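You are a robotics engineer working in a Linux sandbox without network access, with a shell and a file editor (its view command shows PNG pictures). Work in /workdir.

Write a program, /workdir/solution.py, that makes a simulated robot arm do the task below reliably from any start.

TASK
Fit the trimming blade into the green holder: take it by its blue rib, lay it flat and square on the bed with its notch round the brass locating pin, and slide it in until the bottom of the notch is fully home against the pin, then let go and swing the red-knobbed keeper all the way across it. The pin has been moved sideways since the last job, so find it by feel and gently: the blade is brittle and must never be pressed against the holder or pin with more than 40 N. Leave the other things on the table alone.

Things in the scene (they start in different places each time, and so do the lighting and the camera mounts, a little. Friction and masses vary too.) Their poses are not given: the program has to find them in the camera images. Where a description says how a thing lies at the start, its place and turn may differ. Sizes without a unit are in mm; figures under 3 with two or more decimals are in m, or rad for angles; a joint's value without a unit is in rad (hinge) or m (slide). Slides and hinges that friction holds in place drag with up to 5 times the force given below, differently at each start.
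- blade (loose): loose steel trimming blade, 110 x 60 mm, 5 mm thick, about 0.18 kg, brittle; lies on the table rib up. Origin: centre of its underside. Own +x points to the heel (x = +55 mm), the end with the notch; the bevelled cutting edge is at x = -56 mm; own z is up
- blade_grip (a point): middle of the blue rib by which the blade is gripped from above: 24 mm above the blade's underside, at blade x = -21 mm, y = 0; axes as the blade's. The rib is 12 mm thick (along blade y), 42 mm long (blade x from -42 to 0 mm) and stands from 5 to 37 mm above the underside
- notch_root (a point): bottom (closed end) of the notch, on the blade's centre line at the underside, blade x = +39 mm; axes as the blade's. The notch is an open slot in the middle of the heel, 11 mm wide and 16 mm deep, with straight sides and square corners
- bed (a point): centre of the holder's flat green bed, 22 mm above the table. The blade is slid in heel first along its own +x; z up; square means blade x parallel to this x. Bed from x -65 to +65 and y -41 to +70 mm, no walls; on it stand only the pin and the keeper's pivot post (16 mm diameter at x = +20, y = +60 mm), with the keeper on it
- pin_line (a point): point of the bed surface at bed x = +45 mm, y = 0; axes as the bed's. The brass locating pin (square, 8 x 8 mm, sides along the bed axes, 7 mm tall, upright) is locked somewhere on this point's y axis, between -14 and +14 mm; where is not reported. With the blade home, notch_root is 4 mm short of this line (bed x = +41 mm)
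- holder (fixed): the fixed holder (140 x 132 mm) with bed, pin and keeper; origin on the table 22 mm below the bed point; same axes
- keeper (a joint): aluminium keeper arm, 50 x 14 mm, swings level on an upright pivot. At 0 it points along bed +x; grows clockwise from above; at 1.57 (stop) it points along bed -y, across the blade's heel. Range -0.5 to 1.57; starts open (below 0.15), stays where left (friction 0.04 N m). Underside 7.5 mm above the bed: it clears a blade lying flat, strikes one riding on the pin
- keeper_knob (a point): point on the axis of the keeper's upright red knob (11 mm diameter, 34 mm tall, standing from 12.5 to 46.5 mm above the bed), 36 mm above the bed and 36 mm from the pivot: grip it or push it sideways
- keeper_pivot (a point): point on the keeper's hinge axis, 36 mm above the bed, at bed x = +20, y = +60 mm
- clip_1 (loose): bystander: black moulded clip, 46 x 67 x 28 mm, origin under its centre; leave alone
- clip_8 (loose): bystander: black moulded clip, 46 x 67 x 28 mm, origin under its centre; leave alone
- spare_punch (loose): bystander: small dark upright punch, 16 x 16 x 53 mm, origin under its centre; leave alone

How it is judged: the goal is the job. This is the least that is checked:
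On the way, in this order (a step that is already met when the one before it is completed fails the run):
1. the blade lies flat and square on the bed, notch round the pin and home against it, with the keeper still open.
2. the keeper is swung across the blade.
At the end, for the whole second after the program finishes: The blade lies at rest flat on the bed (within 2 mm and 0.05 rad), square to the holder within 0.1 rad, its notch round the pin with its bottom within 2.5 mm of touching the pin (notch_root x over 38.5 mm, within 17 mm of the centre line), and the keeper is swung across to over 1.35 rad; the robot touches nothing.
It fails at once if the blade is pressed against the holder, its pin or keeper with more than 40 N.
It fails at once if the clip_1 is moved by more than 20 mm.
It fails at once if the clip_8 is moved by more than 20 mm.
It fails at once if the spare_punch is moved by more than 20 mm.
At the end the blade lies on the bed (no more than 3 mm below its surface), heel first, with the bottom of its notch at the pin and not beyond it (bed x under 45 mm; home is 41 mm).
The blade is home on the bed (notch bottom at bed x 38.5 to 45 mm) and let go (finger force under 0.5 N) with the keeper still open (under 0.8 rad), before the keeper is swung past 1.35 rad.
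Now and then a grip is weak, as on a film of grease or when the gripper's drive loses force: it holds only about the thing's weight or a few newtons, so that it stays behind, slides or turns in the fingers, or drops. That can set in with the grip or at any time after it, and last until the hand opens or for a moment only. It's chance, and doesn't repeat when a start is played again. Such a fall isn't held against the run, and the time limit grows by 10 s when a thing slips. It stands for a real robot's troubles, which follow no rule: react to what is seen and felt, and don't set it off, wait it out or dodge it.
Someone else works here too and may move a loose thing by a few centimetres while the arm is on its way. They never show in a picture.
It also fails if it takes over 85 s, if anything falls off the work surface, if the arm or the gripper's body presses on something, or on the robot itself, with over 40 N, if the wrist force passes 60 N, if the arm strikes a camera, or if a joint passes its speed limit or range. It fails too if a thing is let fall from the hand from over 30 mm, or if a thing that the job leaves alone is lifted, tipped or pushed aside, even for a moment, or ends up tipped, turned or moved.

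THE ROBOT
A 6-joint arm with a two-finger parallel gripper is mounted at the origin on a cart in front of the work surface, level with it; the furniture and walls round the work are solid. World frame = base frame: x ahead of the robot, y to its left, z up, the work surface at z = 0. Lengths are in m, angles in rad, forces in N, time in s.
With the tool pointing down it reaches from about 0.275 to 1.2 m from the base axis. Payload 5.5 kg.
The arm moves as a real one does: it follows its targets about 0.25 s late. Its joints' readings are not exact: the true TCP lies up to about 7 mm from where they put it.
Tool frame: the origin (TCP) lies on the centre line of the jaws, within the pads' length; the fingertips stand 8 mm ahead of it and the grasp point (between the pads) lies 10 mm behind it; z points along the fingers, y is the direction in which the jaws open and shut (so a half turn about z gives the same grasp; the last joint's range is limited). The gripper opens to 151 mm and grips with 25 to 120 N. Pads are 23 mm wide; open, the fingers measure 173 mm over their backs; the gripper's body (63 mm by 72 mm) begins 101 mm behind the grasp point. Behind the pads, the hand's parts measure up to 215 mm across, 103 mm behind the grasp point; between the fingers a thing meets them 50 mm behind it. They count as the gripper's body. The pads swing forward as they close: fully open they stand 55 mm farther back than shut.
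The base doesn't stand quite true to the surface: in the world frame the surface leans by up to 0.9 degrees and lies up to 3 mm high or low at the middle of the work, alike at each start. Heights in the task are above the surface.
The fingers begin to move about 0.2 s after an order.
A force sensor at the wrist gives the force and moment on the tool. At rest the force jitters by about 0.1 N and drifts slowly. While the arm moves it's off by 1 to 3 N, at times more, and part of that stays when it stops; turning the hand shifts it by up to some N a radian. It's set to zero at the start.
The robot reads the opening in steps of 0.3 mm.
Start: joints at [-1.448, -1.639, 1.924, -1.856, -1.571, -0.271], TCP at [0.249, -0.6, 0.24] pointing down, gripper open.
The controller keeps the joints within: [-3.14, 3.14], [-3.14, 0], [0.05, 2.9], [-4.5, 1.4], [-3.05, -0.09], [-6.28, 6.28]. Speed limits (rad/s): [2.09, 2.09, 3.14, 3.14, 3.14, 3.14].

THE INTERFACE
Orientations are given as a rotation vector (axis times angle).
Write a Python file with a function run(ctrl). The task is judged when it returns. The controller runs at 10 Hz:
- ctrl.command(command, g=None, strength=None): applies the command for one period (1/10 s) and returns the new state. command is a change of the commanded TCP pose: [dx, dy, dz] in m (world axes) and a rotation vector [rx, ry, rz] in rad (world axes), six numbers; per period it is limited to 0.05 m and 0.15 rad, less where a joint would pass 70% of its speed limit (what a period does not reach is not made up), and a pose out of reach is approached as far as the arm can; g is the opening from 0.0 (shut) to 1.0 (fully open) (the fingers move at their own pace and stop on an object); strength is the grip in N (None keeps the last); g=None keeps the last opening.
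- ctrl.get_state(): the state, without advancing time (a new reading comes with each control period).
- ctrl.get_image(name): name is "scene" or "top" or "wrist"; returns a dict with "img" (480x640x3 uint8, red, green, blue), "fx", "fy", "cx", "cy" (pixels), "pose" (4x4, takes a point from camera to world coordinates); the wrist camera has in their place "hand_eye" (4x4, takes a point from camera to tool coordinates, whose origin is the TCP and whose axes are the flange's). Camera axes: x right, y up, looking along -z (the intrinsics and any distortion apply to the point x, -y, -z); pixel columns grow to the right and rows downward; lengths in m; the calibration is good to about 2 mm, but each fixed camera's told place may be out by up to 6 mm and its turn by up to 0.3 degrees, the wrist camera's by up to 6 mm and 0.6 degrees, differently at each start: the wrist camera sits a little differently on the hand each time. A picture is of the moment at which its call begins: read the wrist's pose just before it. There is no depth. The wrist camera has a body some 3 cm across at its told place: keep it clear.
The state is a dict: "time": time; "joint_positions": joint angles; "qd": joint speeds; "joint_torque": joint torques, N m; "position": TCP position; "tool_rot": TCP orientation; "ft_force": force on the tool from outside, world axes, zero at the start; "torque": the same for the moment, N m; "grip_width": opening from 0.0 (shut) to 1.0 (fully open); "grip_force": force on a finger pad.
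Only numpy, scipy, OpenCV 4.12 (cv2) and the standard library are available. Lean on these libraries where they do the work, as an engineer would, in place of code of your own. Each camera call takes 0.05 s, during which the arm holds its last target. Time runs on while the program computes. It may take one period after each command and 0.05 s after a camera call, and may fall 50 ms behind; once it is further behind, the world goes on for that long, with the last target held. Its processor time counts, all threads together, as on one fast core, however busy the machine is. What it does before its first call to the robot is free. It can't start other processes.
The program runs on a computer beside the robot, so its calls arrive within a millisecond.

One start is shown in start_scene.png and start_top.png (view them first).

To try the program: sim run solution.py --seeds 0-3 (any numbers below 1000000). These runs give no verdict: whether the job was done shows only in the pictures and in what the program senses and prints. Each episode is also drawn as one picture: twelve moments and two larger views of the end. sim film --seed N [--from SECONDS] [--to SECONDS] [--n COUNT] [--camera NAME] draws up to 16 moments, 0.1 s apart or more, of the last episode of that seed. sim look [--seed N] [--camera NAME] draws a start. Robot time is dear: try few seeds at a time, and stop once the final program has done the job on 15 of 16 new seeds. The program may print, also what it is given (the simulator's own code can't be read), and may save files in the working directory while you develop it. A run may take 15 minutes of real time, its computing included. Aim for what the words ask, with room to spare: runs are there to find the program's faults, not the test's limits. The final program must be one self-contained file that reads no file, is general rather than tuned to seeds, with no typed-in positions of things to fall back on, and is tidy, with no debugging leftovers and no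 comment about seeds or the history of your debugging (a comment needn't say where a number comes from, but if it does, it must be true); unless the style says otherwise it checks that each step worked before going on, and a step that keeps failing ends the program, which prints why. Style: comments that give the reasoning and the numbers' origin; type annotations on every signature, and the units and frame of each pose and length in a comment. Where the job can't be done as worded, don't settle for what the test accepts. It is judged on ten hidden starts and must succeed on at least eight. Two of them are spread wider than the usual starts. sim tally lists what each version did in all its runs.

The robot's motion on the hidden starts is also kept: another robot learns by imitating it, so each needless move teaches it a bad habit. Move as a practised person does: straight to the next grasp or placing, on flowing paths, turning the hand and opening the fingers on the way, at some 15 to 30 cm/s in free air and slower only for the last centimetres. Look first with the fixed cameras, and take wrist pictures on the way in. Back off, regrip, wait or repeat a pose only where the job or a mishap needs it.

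```bash
cd /workdir; ls -la; sim --help; nproc; python3 -V
```

View /workdir/start_scene.png

View /workdir/start_top.png

```text
total 852
drwxr-xr-x  3 agent agent   4096 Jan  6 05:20 .
drwxr-xr-x 23 root  root    4096 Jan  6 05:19 ..
drwxr-xr-x  2 agent agent   4096 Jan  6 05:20 pics
-rw-r--r--  1 agent agent 453999 Jan  1  1970 start_scene.png
-rw-r--r--  1 agent agent 403331 Jan  1  1970 start_top.png
usage: sim [-h] {run,look,film,tally} ...

positional arguments:
  {run,look,film,tally}

options:
  -h, --help            show this help message and exit
4
Python 3.13.15
```

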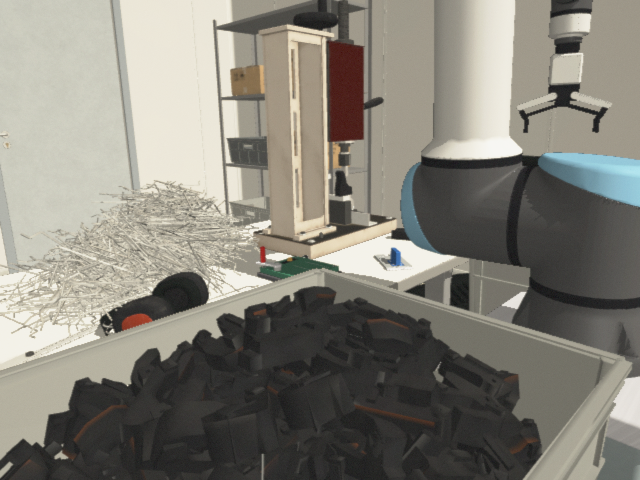

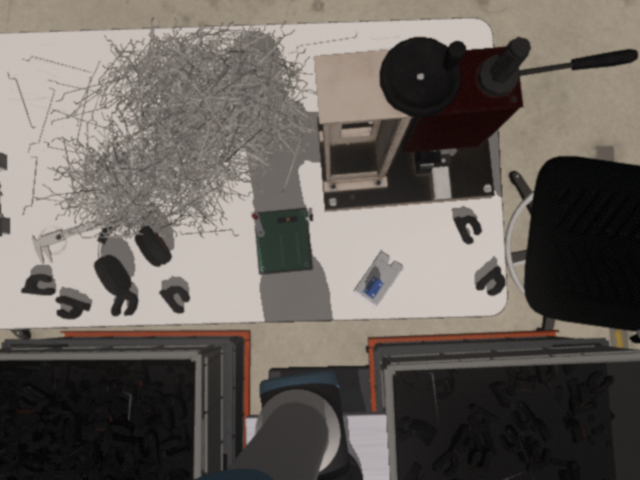

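```bash
cd /workdir; for c in run look film tally; do sim $c --help; done; ls pics; python3 -c "import numpy,scipy,cv2;print(numpy.__version__,scipy.__version__,cv2.__version__)"; python3 -c "import matplotlib"
```

```text
usage: sim run [-h] [--seeds SEEDS] [--film] program

positional arguments:
  program

options:
  -h, --help     show this help message and exit
  --seeds SEEDS
  --film
usage: sim look [-h] [--seed SEED] [--camera CAMERA]

options:
  -h, --help       show this help message and exit
  --seed SEED
  --camera CAMERA
usage: sim film [-h] [--seed SEED] [--from START] [--to STOP] [--n N]
                [--camera CAMERA]

options:
  -h, --help       show this help message and exit
  --seed SEED
  --from START
  --to STOP
  --n N
  --camera CAMERA
usage: sim tally [-h] [program]

positional arguments:
  program

options:
  -h, --help  show this help message and exit
2.3.5 1.16.1 4.12.0
Traceback (most recent call last):
  File "<string>", line 1, in <module>
    import matplotlib
ModuleNotFoundError: No module named 'matplotlib'
```

```bash
cd /workdir; mkdir -p dev data; cat > dev/grab.py <<'E'
import numpy as np, cv2, pickle, os, glob
def run(ctrl):
    n=len(glob.glob('/workdir/data/start_*.pkl'))
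    d={'state':ctrl.get_state()}
    for c in ('top','scene','wrist'):
        d[c]=ctrl.get_image(c)
    import hashlib
    h=hashlib.md5(d['top']['img'].tobytes()).hexdigest()[:6]
    pickle.dump(d,open(f'data/start_{h}.pkl','wb'))
    print(h)
    print({k:v for k,v in d['state'].items()})
    for c in ('top','scene','wrist'):
        print(c,{k:v for k,v in d[c].items() if k!='img'})
E
time sim run dev/grab.py --seeds 0-1; ls data pics
```

```text
seed 0: ran (1.45 s)
  peaks (forces smoothed over 0.04 s; joint_speed as a share of its limit): {'wrist_N': 0.04, 'joint_speed': 0.0}
  printed:
    0b1ac9
    {'time': 0.0, 'joint_positions': array([-1.44801356, -1.63870735,  1.92422579, -1.85629478, -1.57080005,
           -0.27103524]), 'qd': array([ 8.55301475e-04, -4.06073065e-04, -2.37508798e-04, -9.87746527e-04,
            2.10268113e-05, -2.22422230e-04]), 'joint_torque': array([-2.69119459e-01, -3.97067999e+01, -4.72401069e+01, -4.56739838e+00,
            2.22397988e-03,  9.75070143e-03]), 'position': array([ 0.24939173, -0.60025299,  0.23999762]), 'tool_rot': array([-2.61310432e+00,  1.74390663e+00,  2.49227055e-05]), 'ft_force': array([0., 0., 0.]), 'torque': array([-3.72108151e-05, -5.23568056e-04,  3.16711762e-04]), 'grip_force': 0.0, 'grip_width': 0.9990716180371354}
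    top {'fx': 612.638427673236, 'fy': 612.638427673236, 'cx': 323.92110982962527, 'cy': 229.11800769060494, 'pose': array([[ 0.0026583 ,  0.9962581 , -0.08638715,  0.44179806],
           [-0.99995289,  0.00184176, -0.00953035, -0.03318694],
           [-0.00933558,  0.08640841,  0.99621606,  1.37525796],
           [ 0.        ,  0.        ,  0.        ,  1.        ]])}
    scene {'fx': 463.3274152033618, 'fy': 463.3274152033618, 'cx': 322.61175125365327, 'cy': 229.49435899994359, 'pose': array([[-0.75036093,  0.1477622 , -0.6443018 , -0.15785122],
           [-0.66031823, -0.21271802,  0.72022974,  0.70683929],
           [-0.03063187,  0.96587648,  0.25718536,  0.33137432],
           [ 0.        ,  0.        ,  0.        ,  1.        ]])}
    wrist {'fx': 398.599452339791, 'fy': 398.599452339791, 'cx': 317.2475401691683, 'cy': 238.8364638425432, 'hand_eye': array([[ 1.42414106e-03,  9.33139820e-01,  3.59510845e-01,
             9.86714789e-02],
           [ 9.99998952e-01, -1.23596184e-03, -7.53285647e-04,
             6.32524038e-03],
           [-2.58579148e-04,  3.59511541e-01, -9.33140603e-01,
            -2.14851872e-01],
           [ 0.00000000e+00,  0.00000000e+00,  0.00000000e+00,
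             1.00000000e+00]])}
seed 1: ran (1.45 s)
  peaks (forces smoothed over 0.04 s; joint_speed as a share of its limit): {'wrist_N': 0.04, 'joint_speed': 0.0}
  printed:
    8883e9
    {'time': 0.0, 'joint_positions': array([-1.44799711, -1.63869227,  1.92420284, -1.85631116, -1.5707954 ,
           -0.27099172]), 'qd': array([ 4.07703504e-05,  1.68114571e-04, -6.37833507e-05, -5.46546093e-04,
            2.28761268e-03,  8.05328995e-04]), 'joint_torque': array([-2.63777593e-01, -3.97391022e+01, -4.72279149e+01, -4.56374012e+00,
            2.94449405e-02,  2.28368123e-02]), 'position': array([ 0.24940586, -0.6002685 ,  0.24000547]), 'tool_rot': array([ 2.61308911e+00, -1.74394760e+00,  5.47024448e-06]), 'ft_force': array([0., 0., 0.]), 'torque': array([0.00606845, 0.0040454 , 0.00228666]), 'grip_force': 0.0, 'grip_width': 0.9990716180371354}
    top {'fx': 612.638427673236, 'fy': 612.638427673236, 'cx': 323.92110982962527, 'cy': 229.11800769060494, 'pose': array([[-0.01928139,  0.99790019, -0.06183395,  0.44155718],
           [-0.99979808, -0.01959426, -0.00445728, -0.04382744],
           [-0.00565951,  0.06173552,  0.9980765 ,  1.37065744],
           [ 0.        ,  0.        ,  0.        ,  1.        ]])}
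    scene {'fx': 463.3274152033618, 'fy': 463.3274152033618, 'cx': 322.61175125365327, 'cy': 229.49435899994359, 'pose': array([[-0.72776536,  0.17294635, -0.66366191, -0.14166979],
           [-0.68575361, -0.1975818 ,  0.70050226,  0.7251939 ],
           [-0.0099782 ,  0.96490984,  0.26239178,  0.33418515],
           [ 0.        ,  0.        ,  0.        ,  1.        ]])}
    wrist {'fx': 398.599452339791, 'fy': 398.599452339791, 'cx': 317.2475401691683, 'cy': 238.8364638425432, 'hand_eye': array([[ 1.42414106e-03,  9.33139820e-01,  3.59510845e-01,
             9.86719561e-02],
           [ 9.99998952e-01, -1.23596184e-03, -7.53285647e-04,
             6.32327761e-03],
           [-2.58579148e-04,  3.59511541e-01, -9.33140603e-01,
            -2.14854199e-01],
           [ 0.00000000e+00,  0.00000000e+00,  0.00000000e+00,
             1.00000000e+00]])}
2 run
data:
start_0b1ac9.pkl
start_8883e9.pkl

pics:

real	0m6.315s
user	0m0.031s
sys	0m0.004s
```

```bash
cd /workdir; rm data/*; cat > dev/grab.py <<'E'
import numpy as np, cv2, pickle, os, glob, hashlib
def run(ctrl):
    d={'state':ctrl.get_state()}
    for c in ('top','scene','wrist'):
        d[c]=ctrl.get_image(c)
    h=hashlib.md5(d['top']['img'].tobytes()).hexdigest()[:6]
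    pickle.dump(d,open(f'data/start_{h}.pkl','wb'))
    print('HASH',h)
E
sim run dev/grab.py --seeds 0-23 > log.txt; python3 - <<'E'
import re,os
t=open('/workdir/log.txt').read()
for s,h in re.findall(r'seed (\d+):.*?HASH (\w+)',t,flags=re.S):
    os.rename(f'/workdir/data/start_{h}.pkl',f'/workdir/data/s{int(s):03d}.pkl')
import pickle,cv2,numpy as np
ims=[pickle.load(open(f'/workdir/data/s{s:03d}.pkl','rb'))['top']['img'][150:350,200:520,::-1] for s in range(24)]
cv2.imwrite('/workdir/m.png',np.vstack([np.hstack(ims[i*4:i*4+4]) for i in range(6)]))
E
ls data pics; tail -5 log.txt
```

View /workdir/m.png

```text
data:
s000.pkl
s001.pkl
s002.pkl
s003.pkl
s004.pkl
s005.pkl
s006.pkl
s007.pkl
s008.pkl
s009.pkl
s010.pkl
s011.pkl
s012.pkl
s013.pkl
s014.pkl
s015.pkl
s016.pkl
s017.pkl
s018.pkl
s019.pkl
s020.pkl
s021.pkl
s022.pkl
s023.pkl

pics:
seed 23: ran (1.45 s)
  peaks (forces smoothed over 0.04 s; joint_speed as a share of its limit): {'wrist_N': 0.04, 'joint_speed': 0.0}
  printed:
    HASH a0562c
24 run
```

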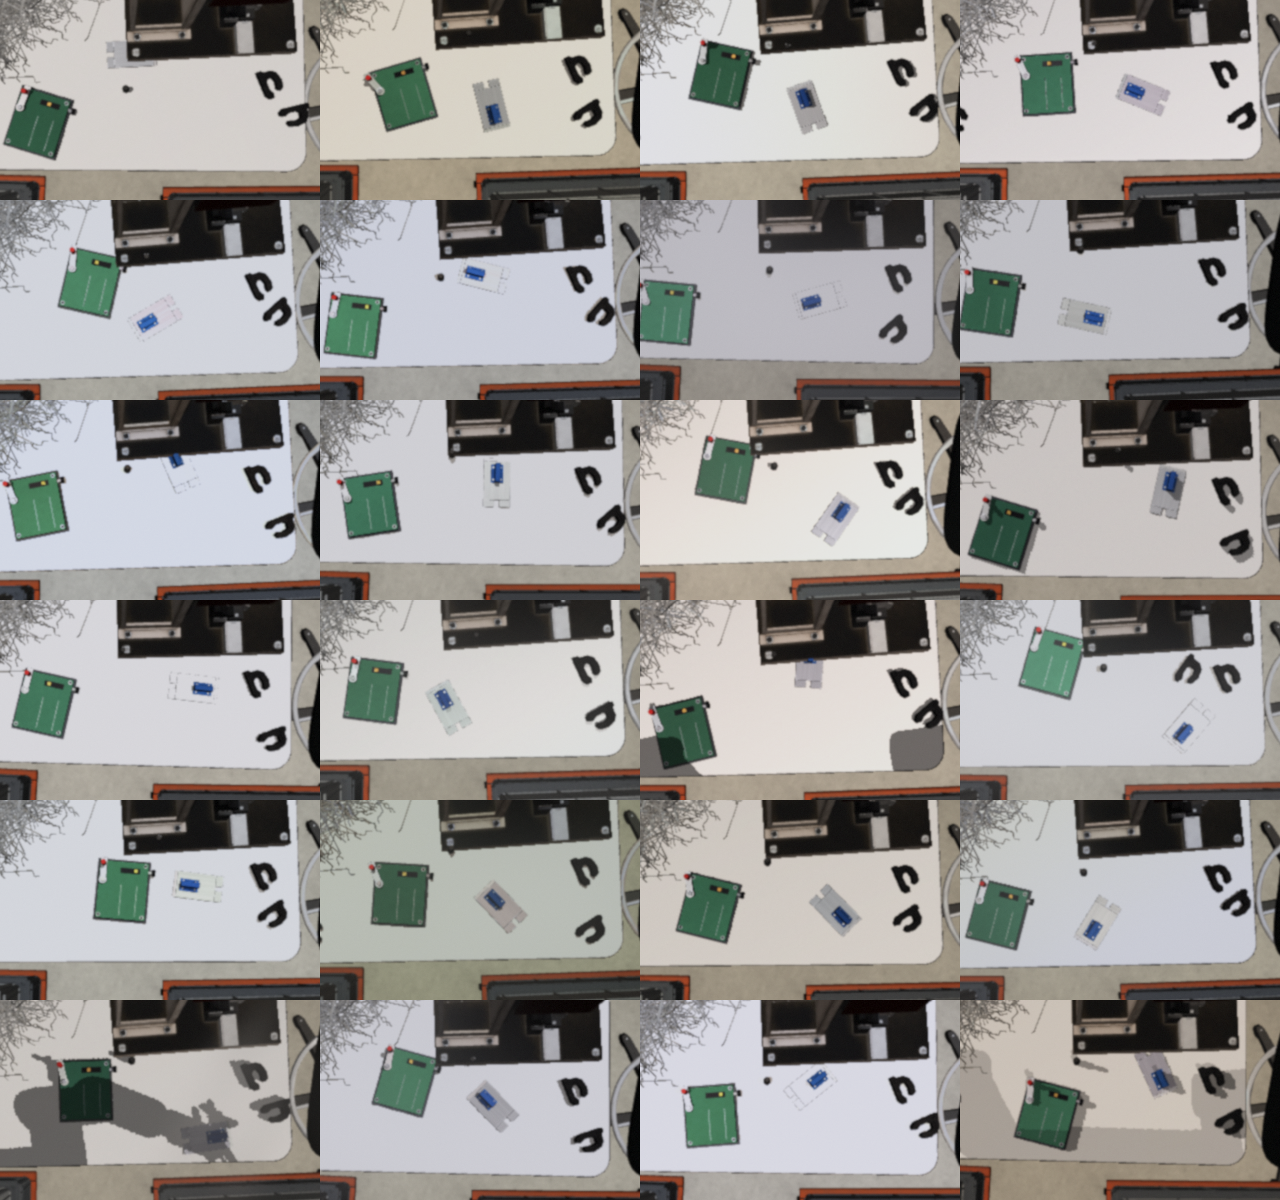

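```bash
cd /workdir; cat > dev/v.py <<'E'
import pickle,cv2,numpy as np
L=lambda s:pickle.load(open(f'/workdir/data/s{s:03d}.pkl','rb'))
rows=[]
for s in (0,8,14,23):
    d=L(s)
    a=cv2.resize(d['top']['img'][150:270,280:440,::-1],None,fx=4,fy=4,interpolation=cv2.INTER_CUBIC)
    b=cv2.resize(d['scene']['img'][190:310,270:430,::-1],None,fx=4,fy=4,interpolation=cv2.INTER_CUBIC)
    rows.append(np.hstack([a,b]))
cv2.imwrite('m.png',np.vstack(rows))
d=L(0)
cv2.imwrite('m2.png',np.hstack([d[c]['img'][...,::-1] for c in ('top','scene','wrist')]))
E
python3 dev/v.py
```

View /workdir/m.png

View /workdir/m2.png

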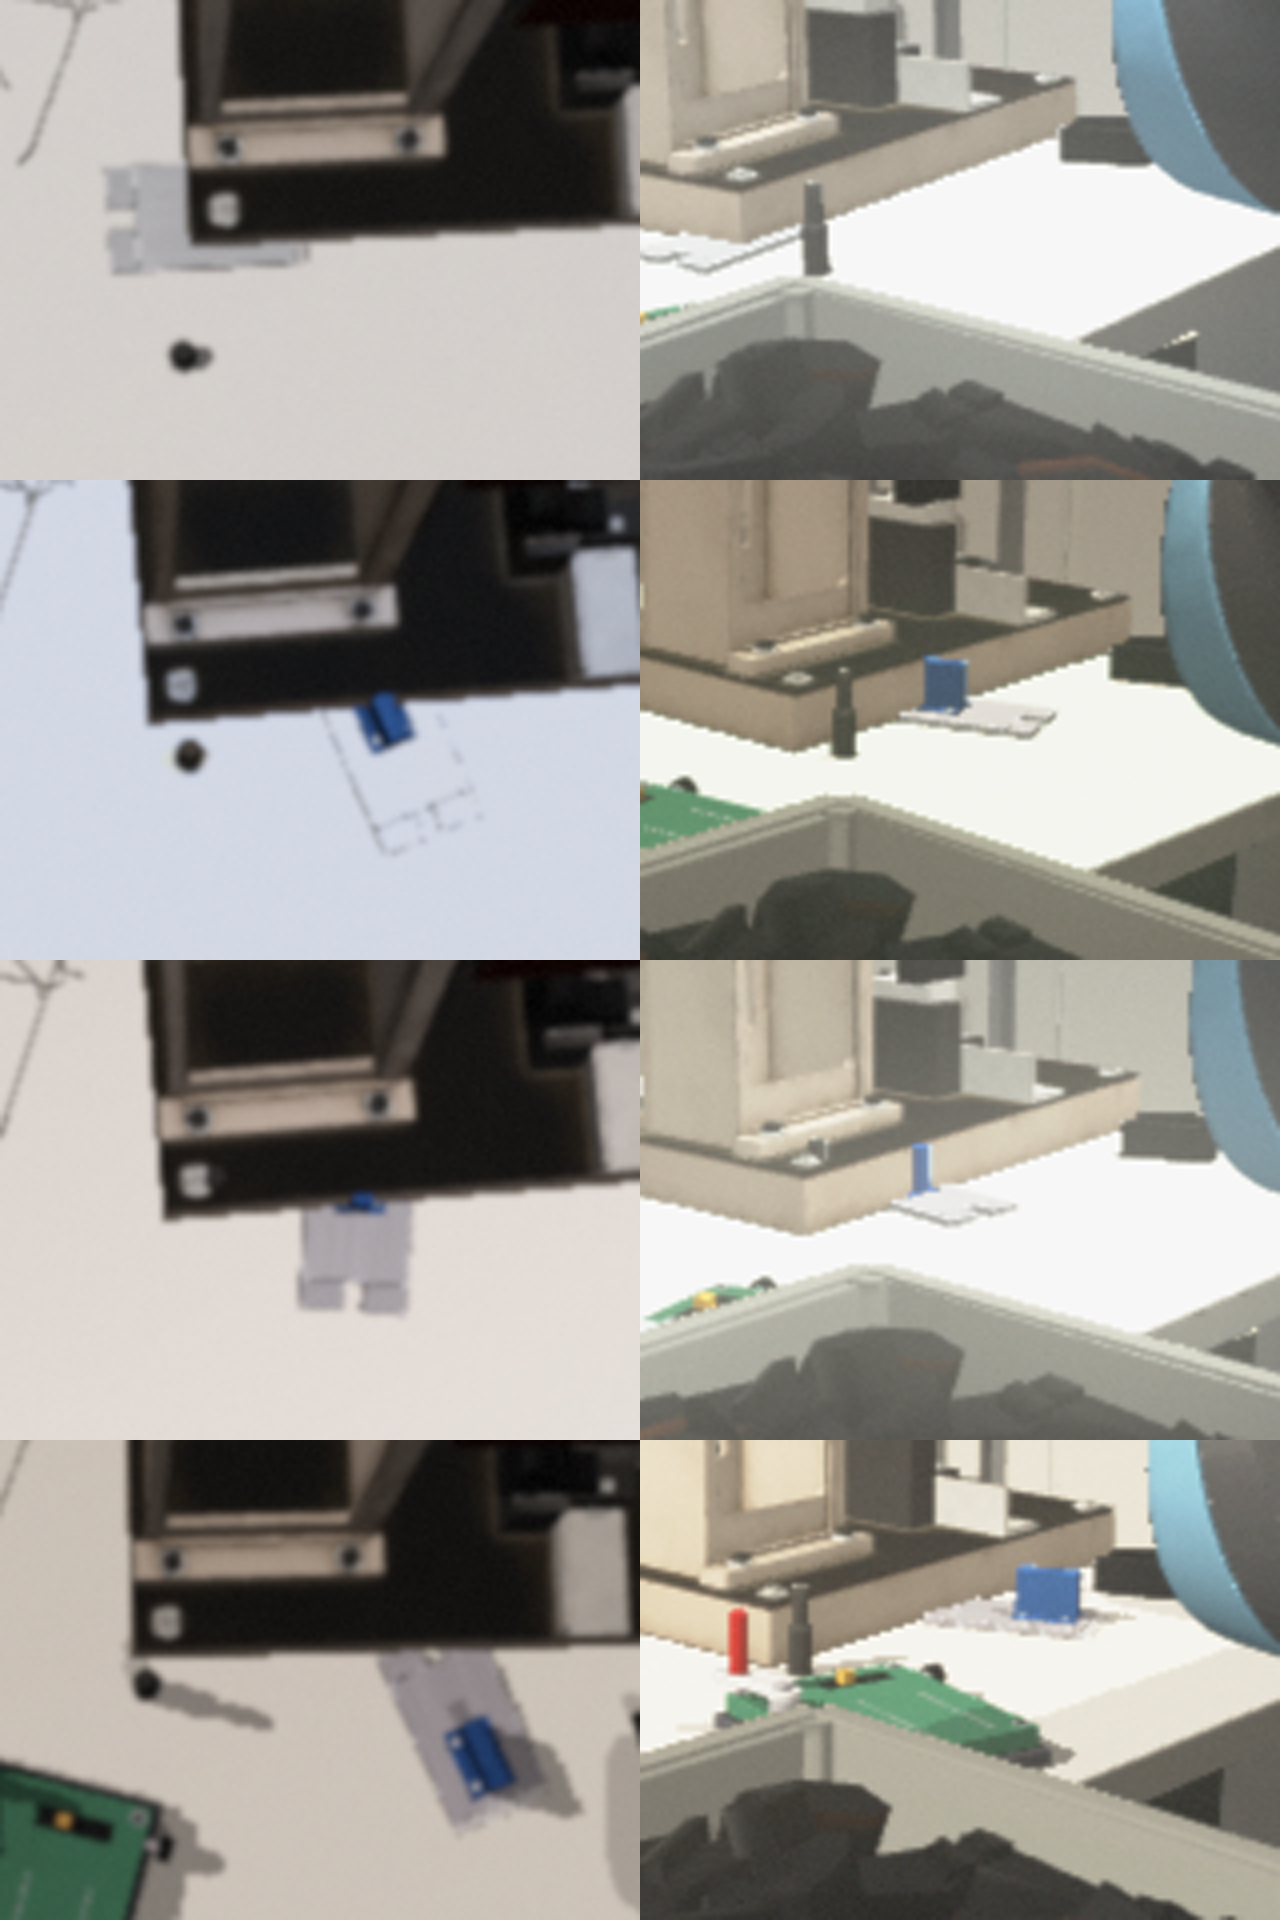

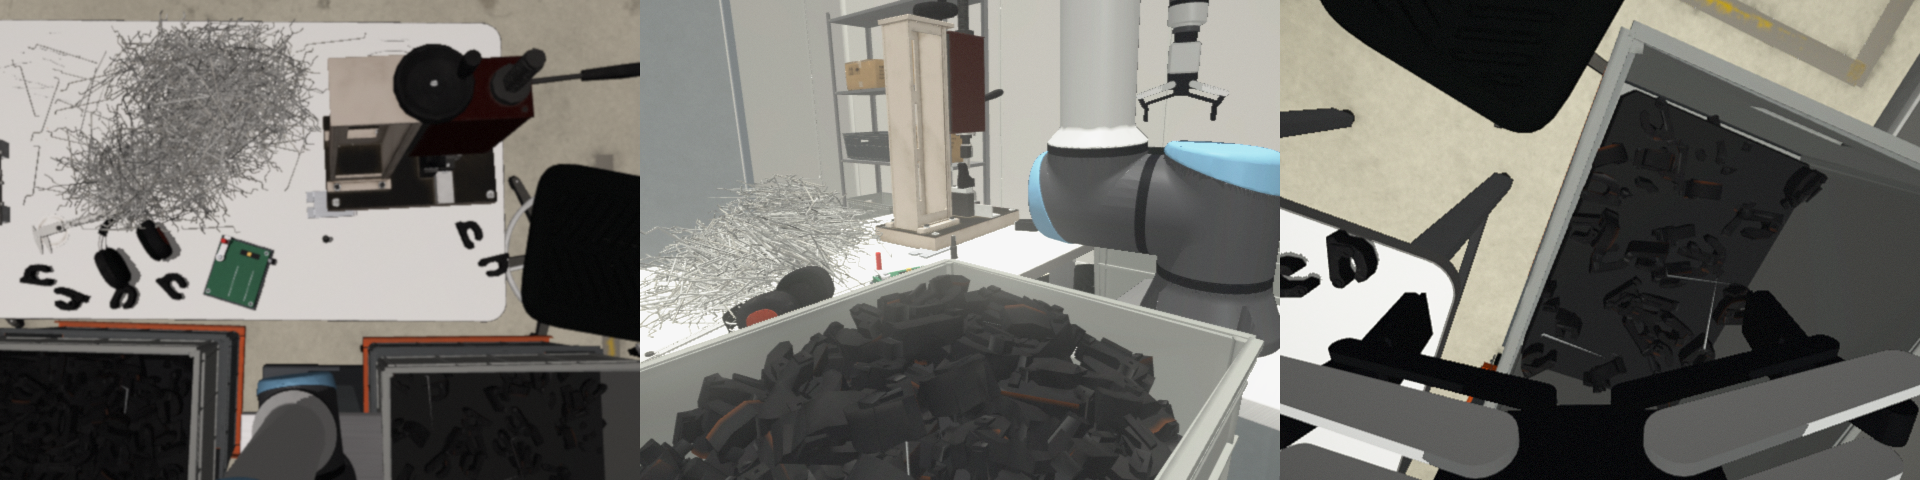

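```bash
cd /workdir; sim run dev/grab.py --seeds 24-47 > log.txt; cat > dev/common.py <<'E'
import pickle,cv2,numpy as np
L=lambda s:pickle.load(open(f'/workdir/data/s{s:03d}.pkl','rb'))
def proj(c,P,T=None):
    T=c['pose'] if T is None else T
    p=(np.asarray(P)-T[:3,3])@T[:3,:3]
    return np.stack([c['cx']+c['fx']*p[...,0]/-p[...,2],c['cy']+c['fy']*p[...,1]/p[...,2]],-1)
def ray(c,u,T=None):
    T=c['pose'] if T is None else T
    return T[:3,3],T[:3,:3]@np.array([(u[0]-c['cx'])/c['fx'],-(u[1]-c['cy'])/c['fy'],-1])
def back(c,u,z,T=None):
    o,d=ray(c,u,T);return o+d*(z-o[2])/d[2]
def rect(c,x0,x1,y0,y1,z,res,T=None):
    X,Y=np.meshgrid(np.arange(x1,x0,-res),np.arange(y1,y0,-res),indexing='ij')
    u=proj(c,np.stack([X,Y,X*0+z],-1),T).astype('f4')
    return cv2.remap(c['img'],u[...,0],u[...,1],cv2.INTER_CUBIC)[...,::-1].copy()
E
python3 - <<'E'
import re,os,sys
sys.path.insert(0,'dev')
t=open('/workdir/log.txt').read()
for s,h in re.findall(r'seed (\d+):.*?HASH (\w+)',t,flags=re.S):
    os.rename(f'/workdir/data/start_{h}.pkl',f'/workdir/data/s{int(s):03d}.pkl')
from common import *
ims=[rect(L(s)['top'],0.3,0.7,-0.45,0.25,0,0.002)[:200,:350] for s in range(24,48)]
cv2.imwrite('/workdir/m.png',np.vstack([np.hstack(ims[i*4:i*4+4]) for i in range(6)]))
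im=rect(L(1)['top'],0.0,1.0,-0.75,0.45,0,0.001)
for x in range(0,1000,100): cv2.line(im,(0,x),(1200,x),(0,255,255),1);cv2.putText(im,f'{1-x/1000:.1f}',(0,x+12),0,0.5,(0,0,255))
for y in range(50,1200,100): cv2.line(im,(y,0),(y,1000),(0,255,255),1);cv2.putText(im,f'{.45-y/1000:.1f}',(y,12),0,0.5,(0,0,255))
cv2.imwrite('m2.png',im)
cv2.imwrite('m3.png',cv2.resize(np.hstack([L(1)['top']['img'][:240,280:600,::-1],L(1)['scene']['img'][:300,220:460,::-1][:240]]),None,fx=3,fy=3))
E
```

View /workdir/m.png

View /workdir/m2.png

View /workdir/m3.png

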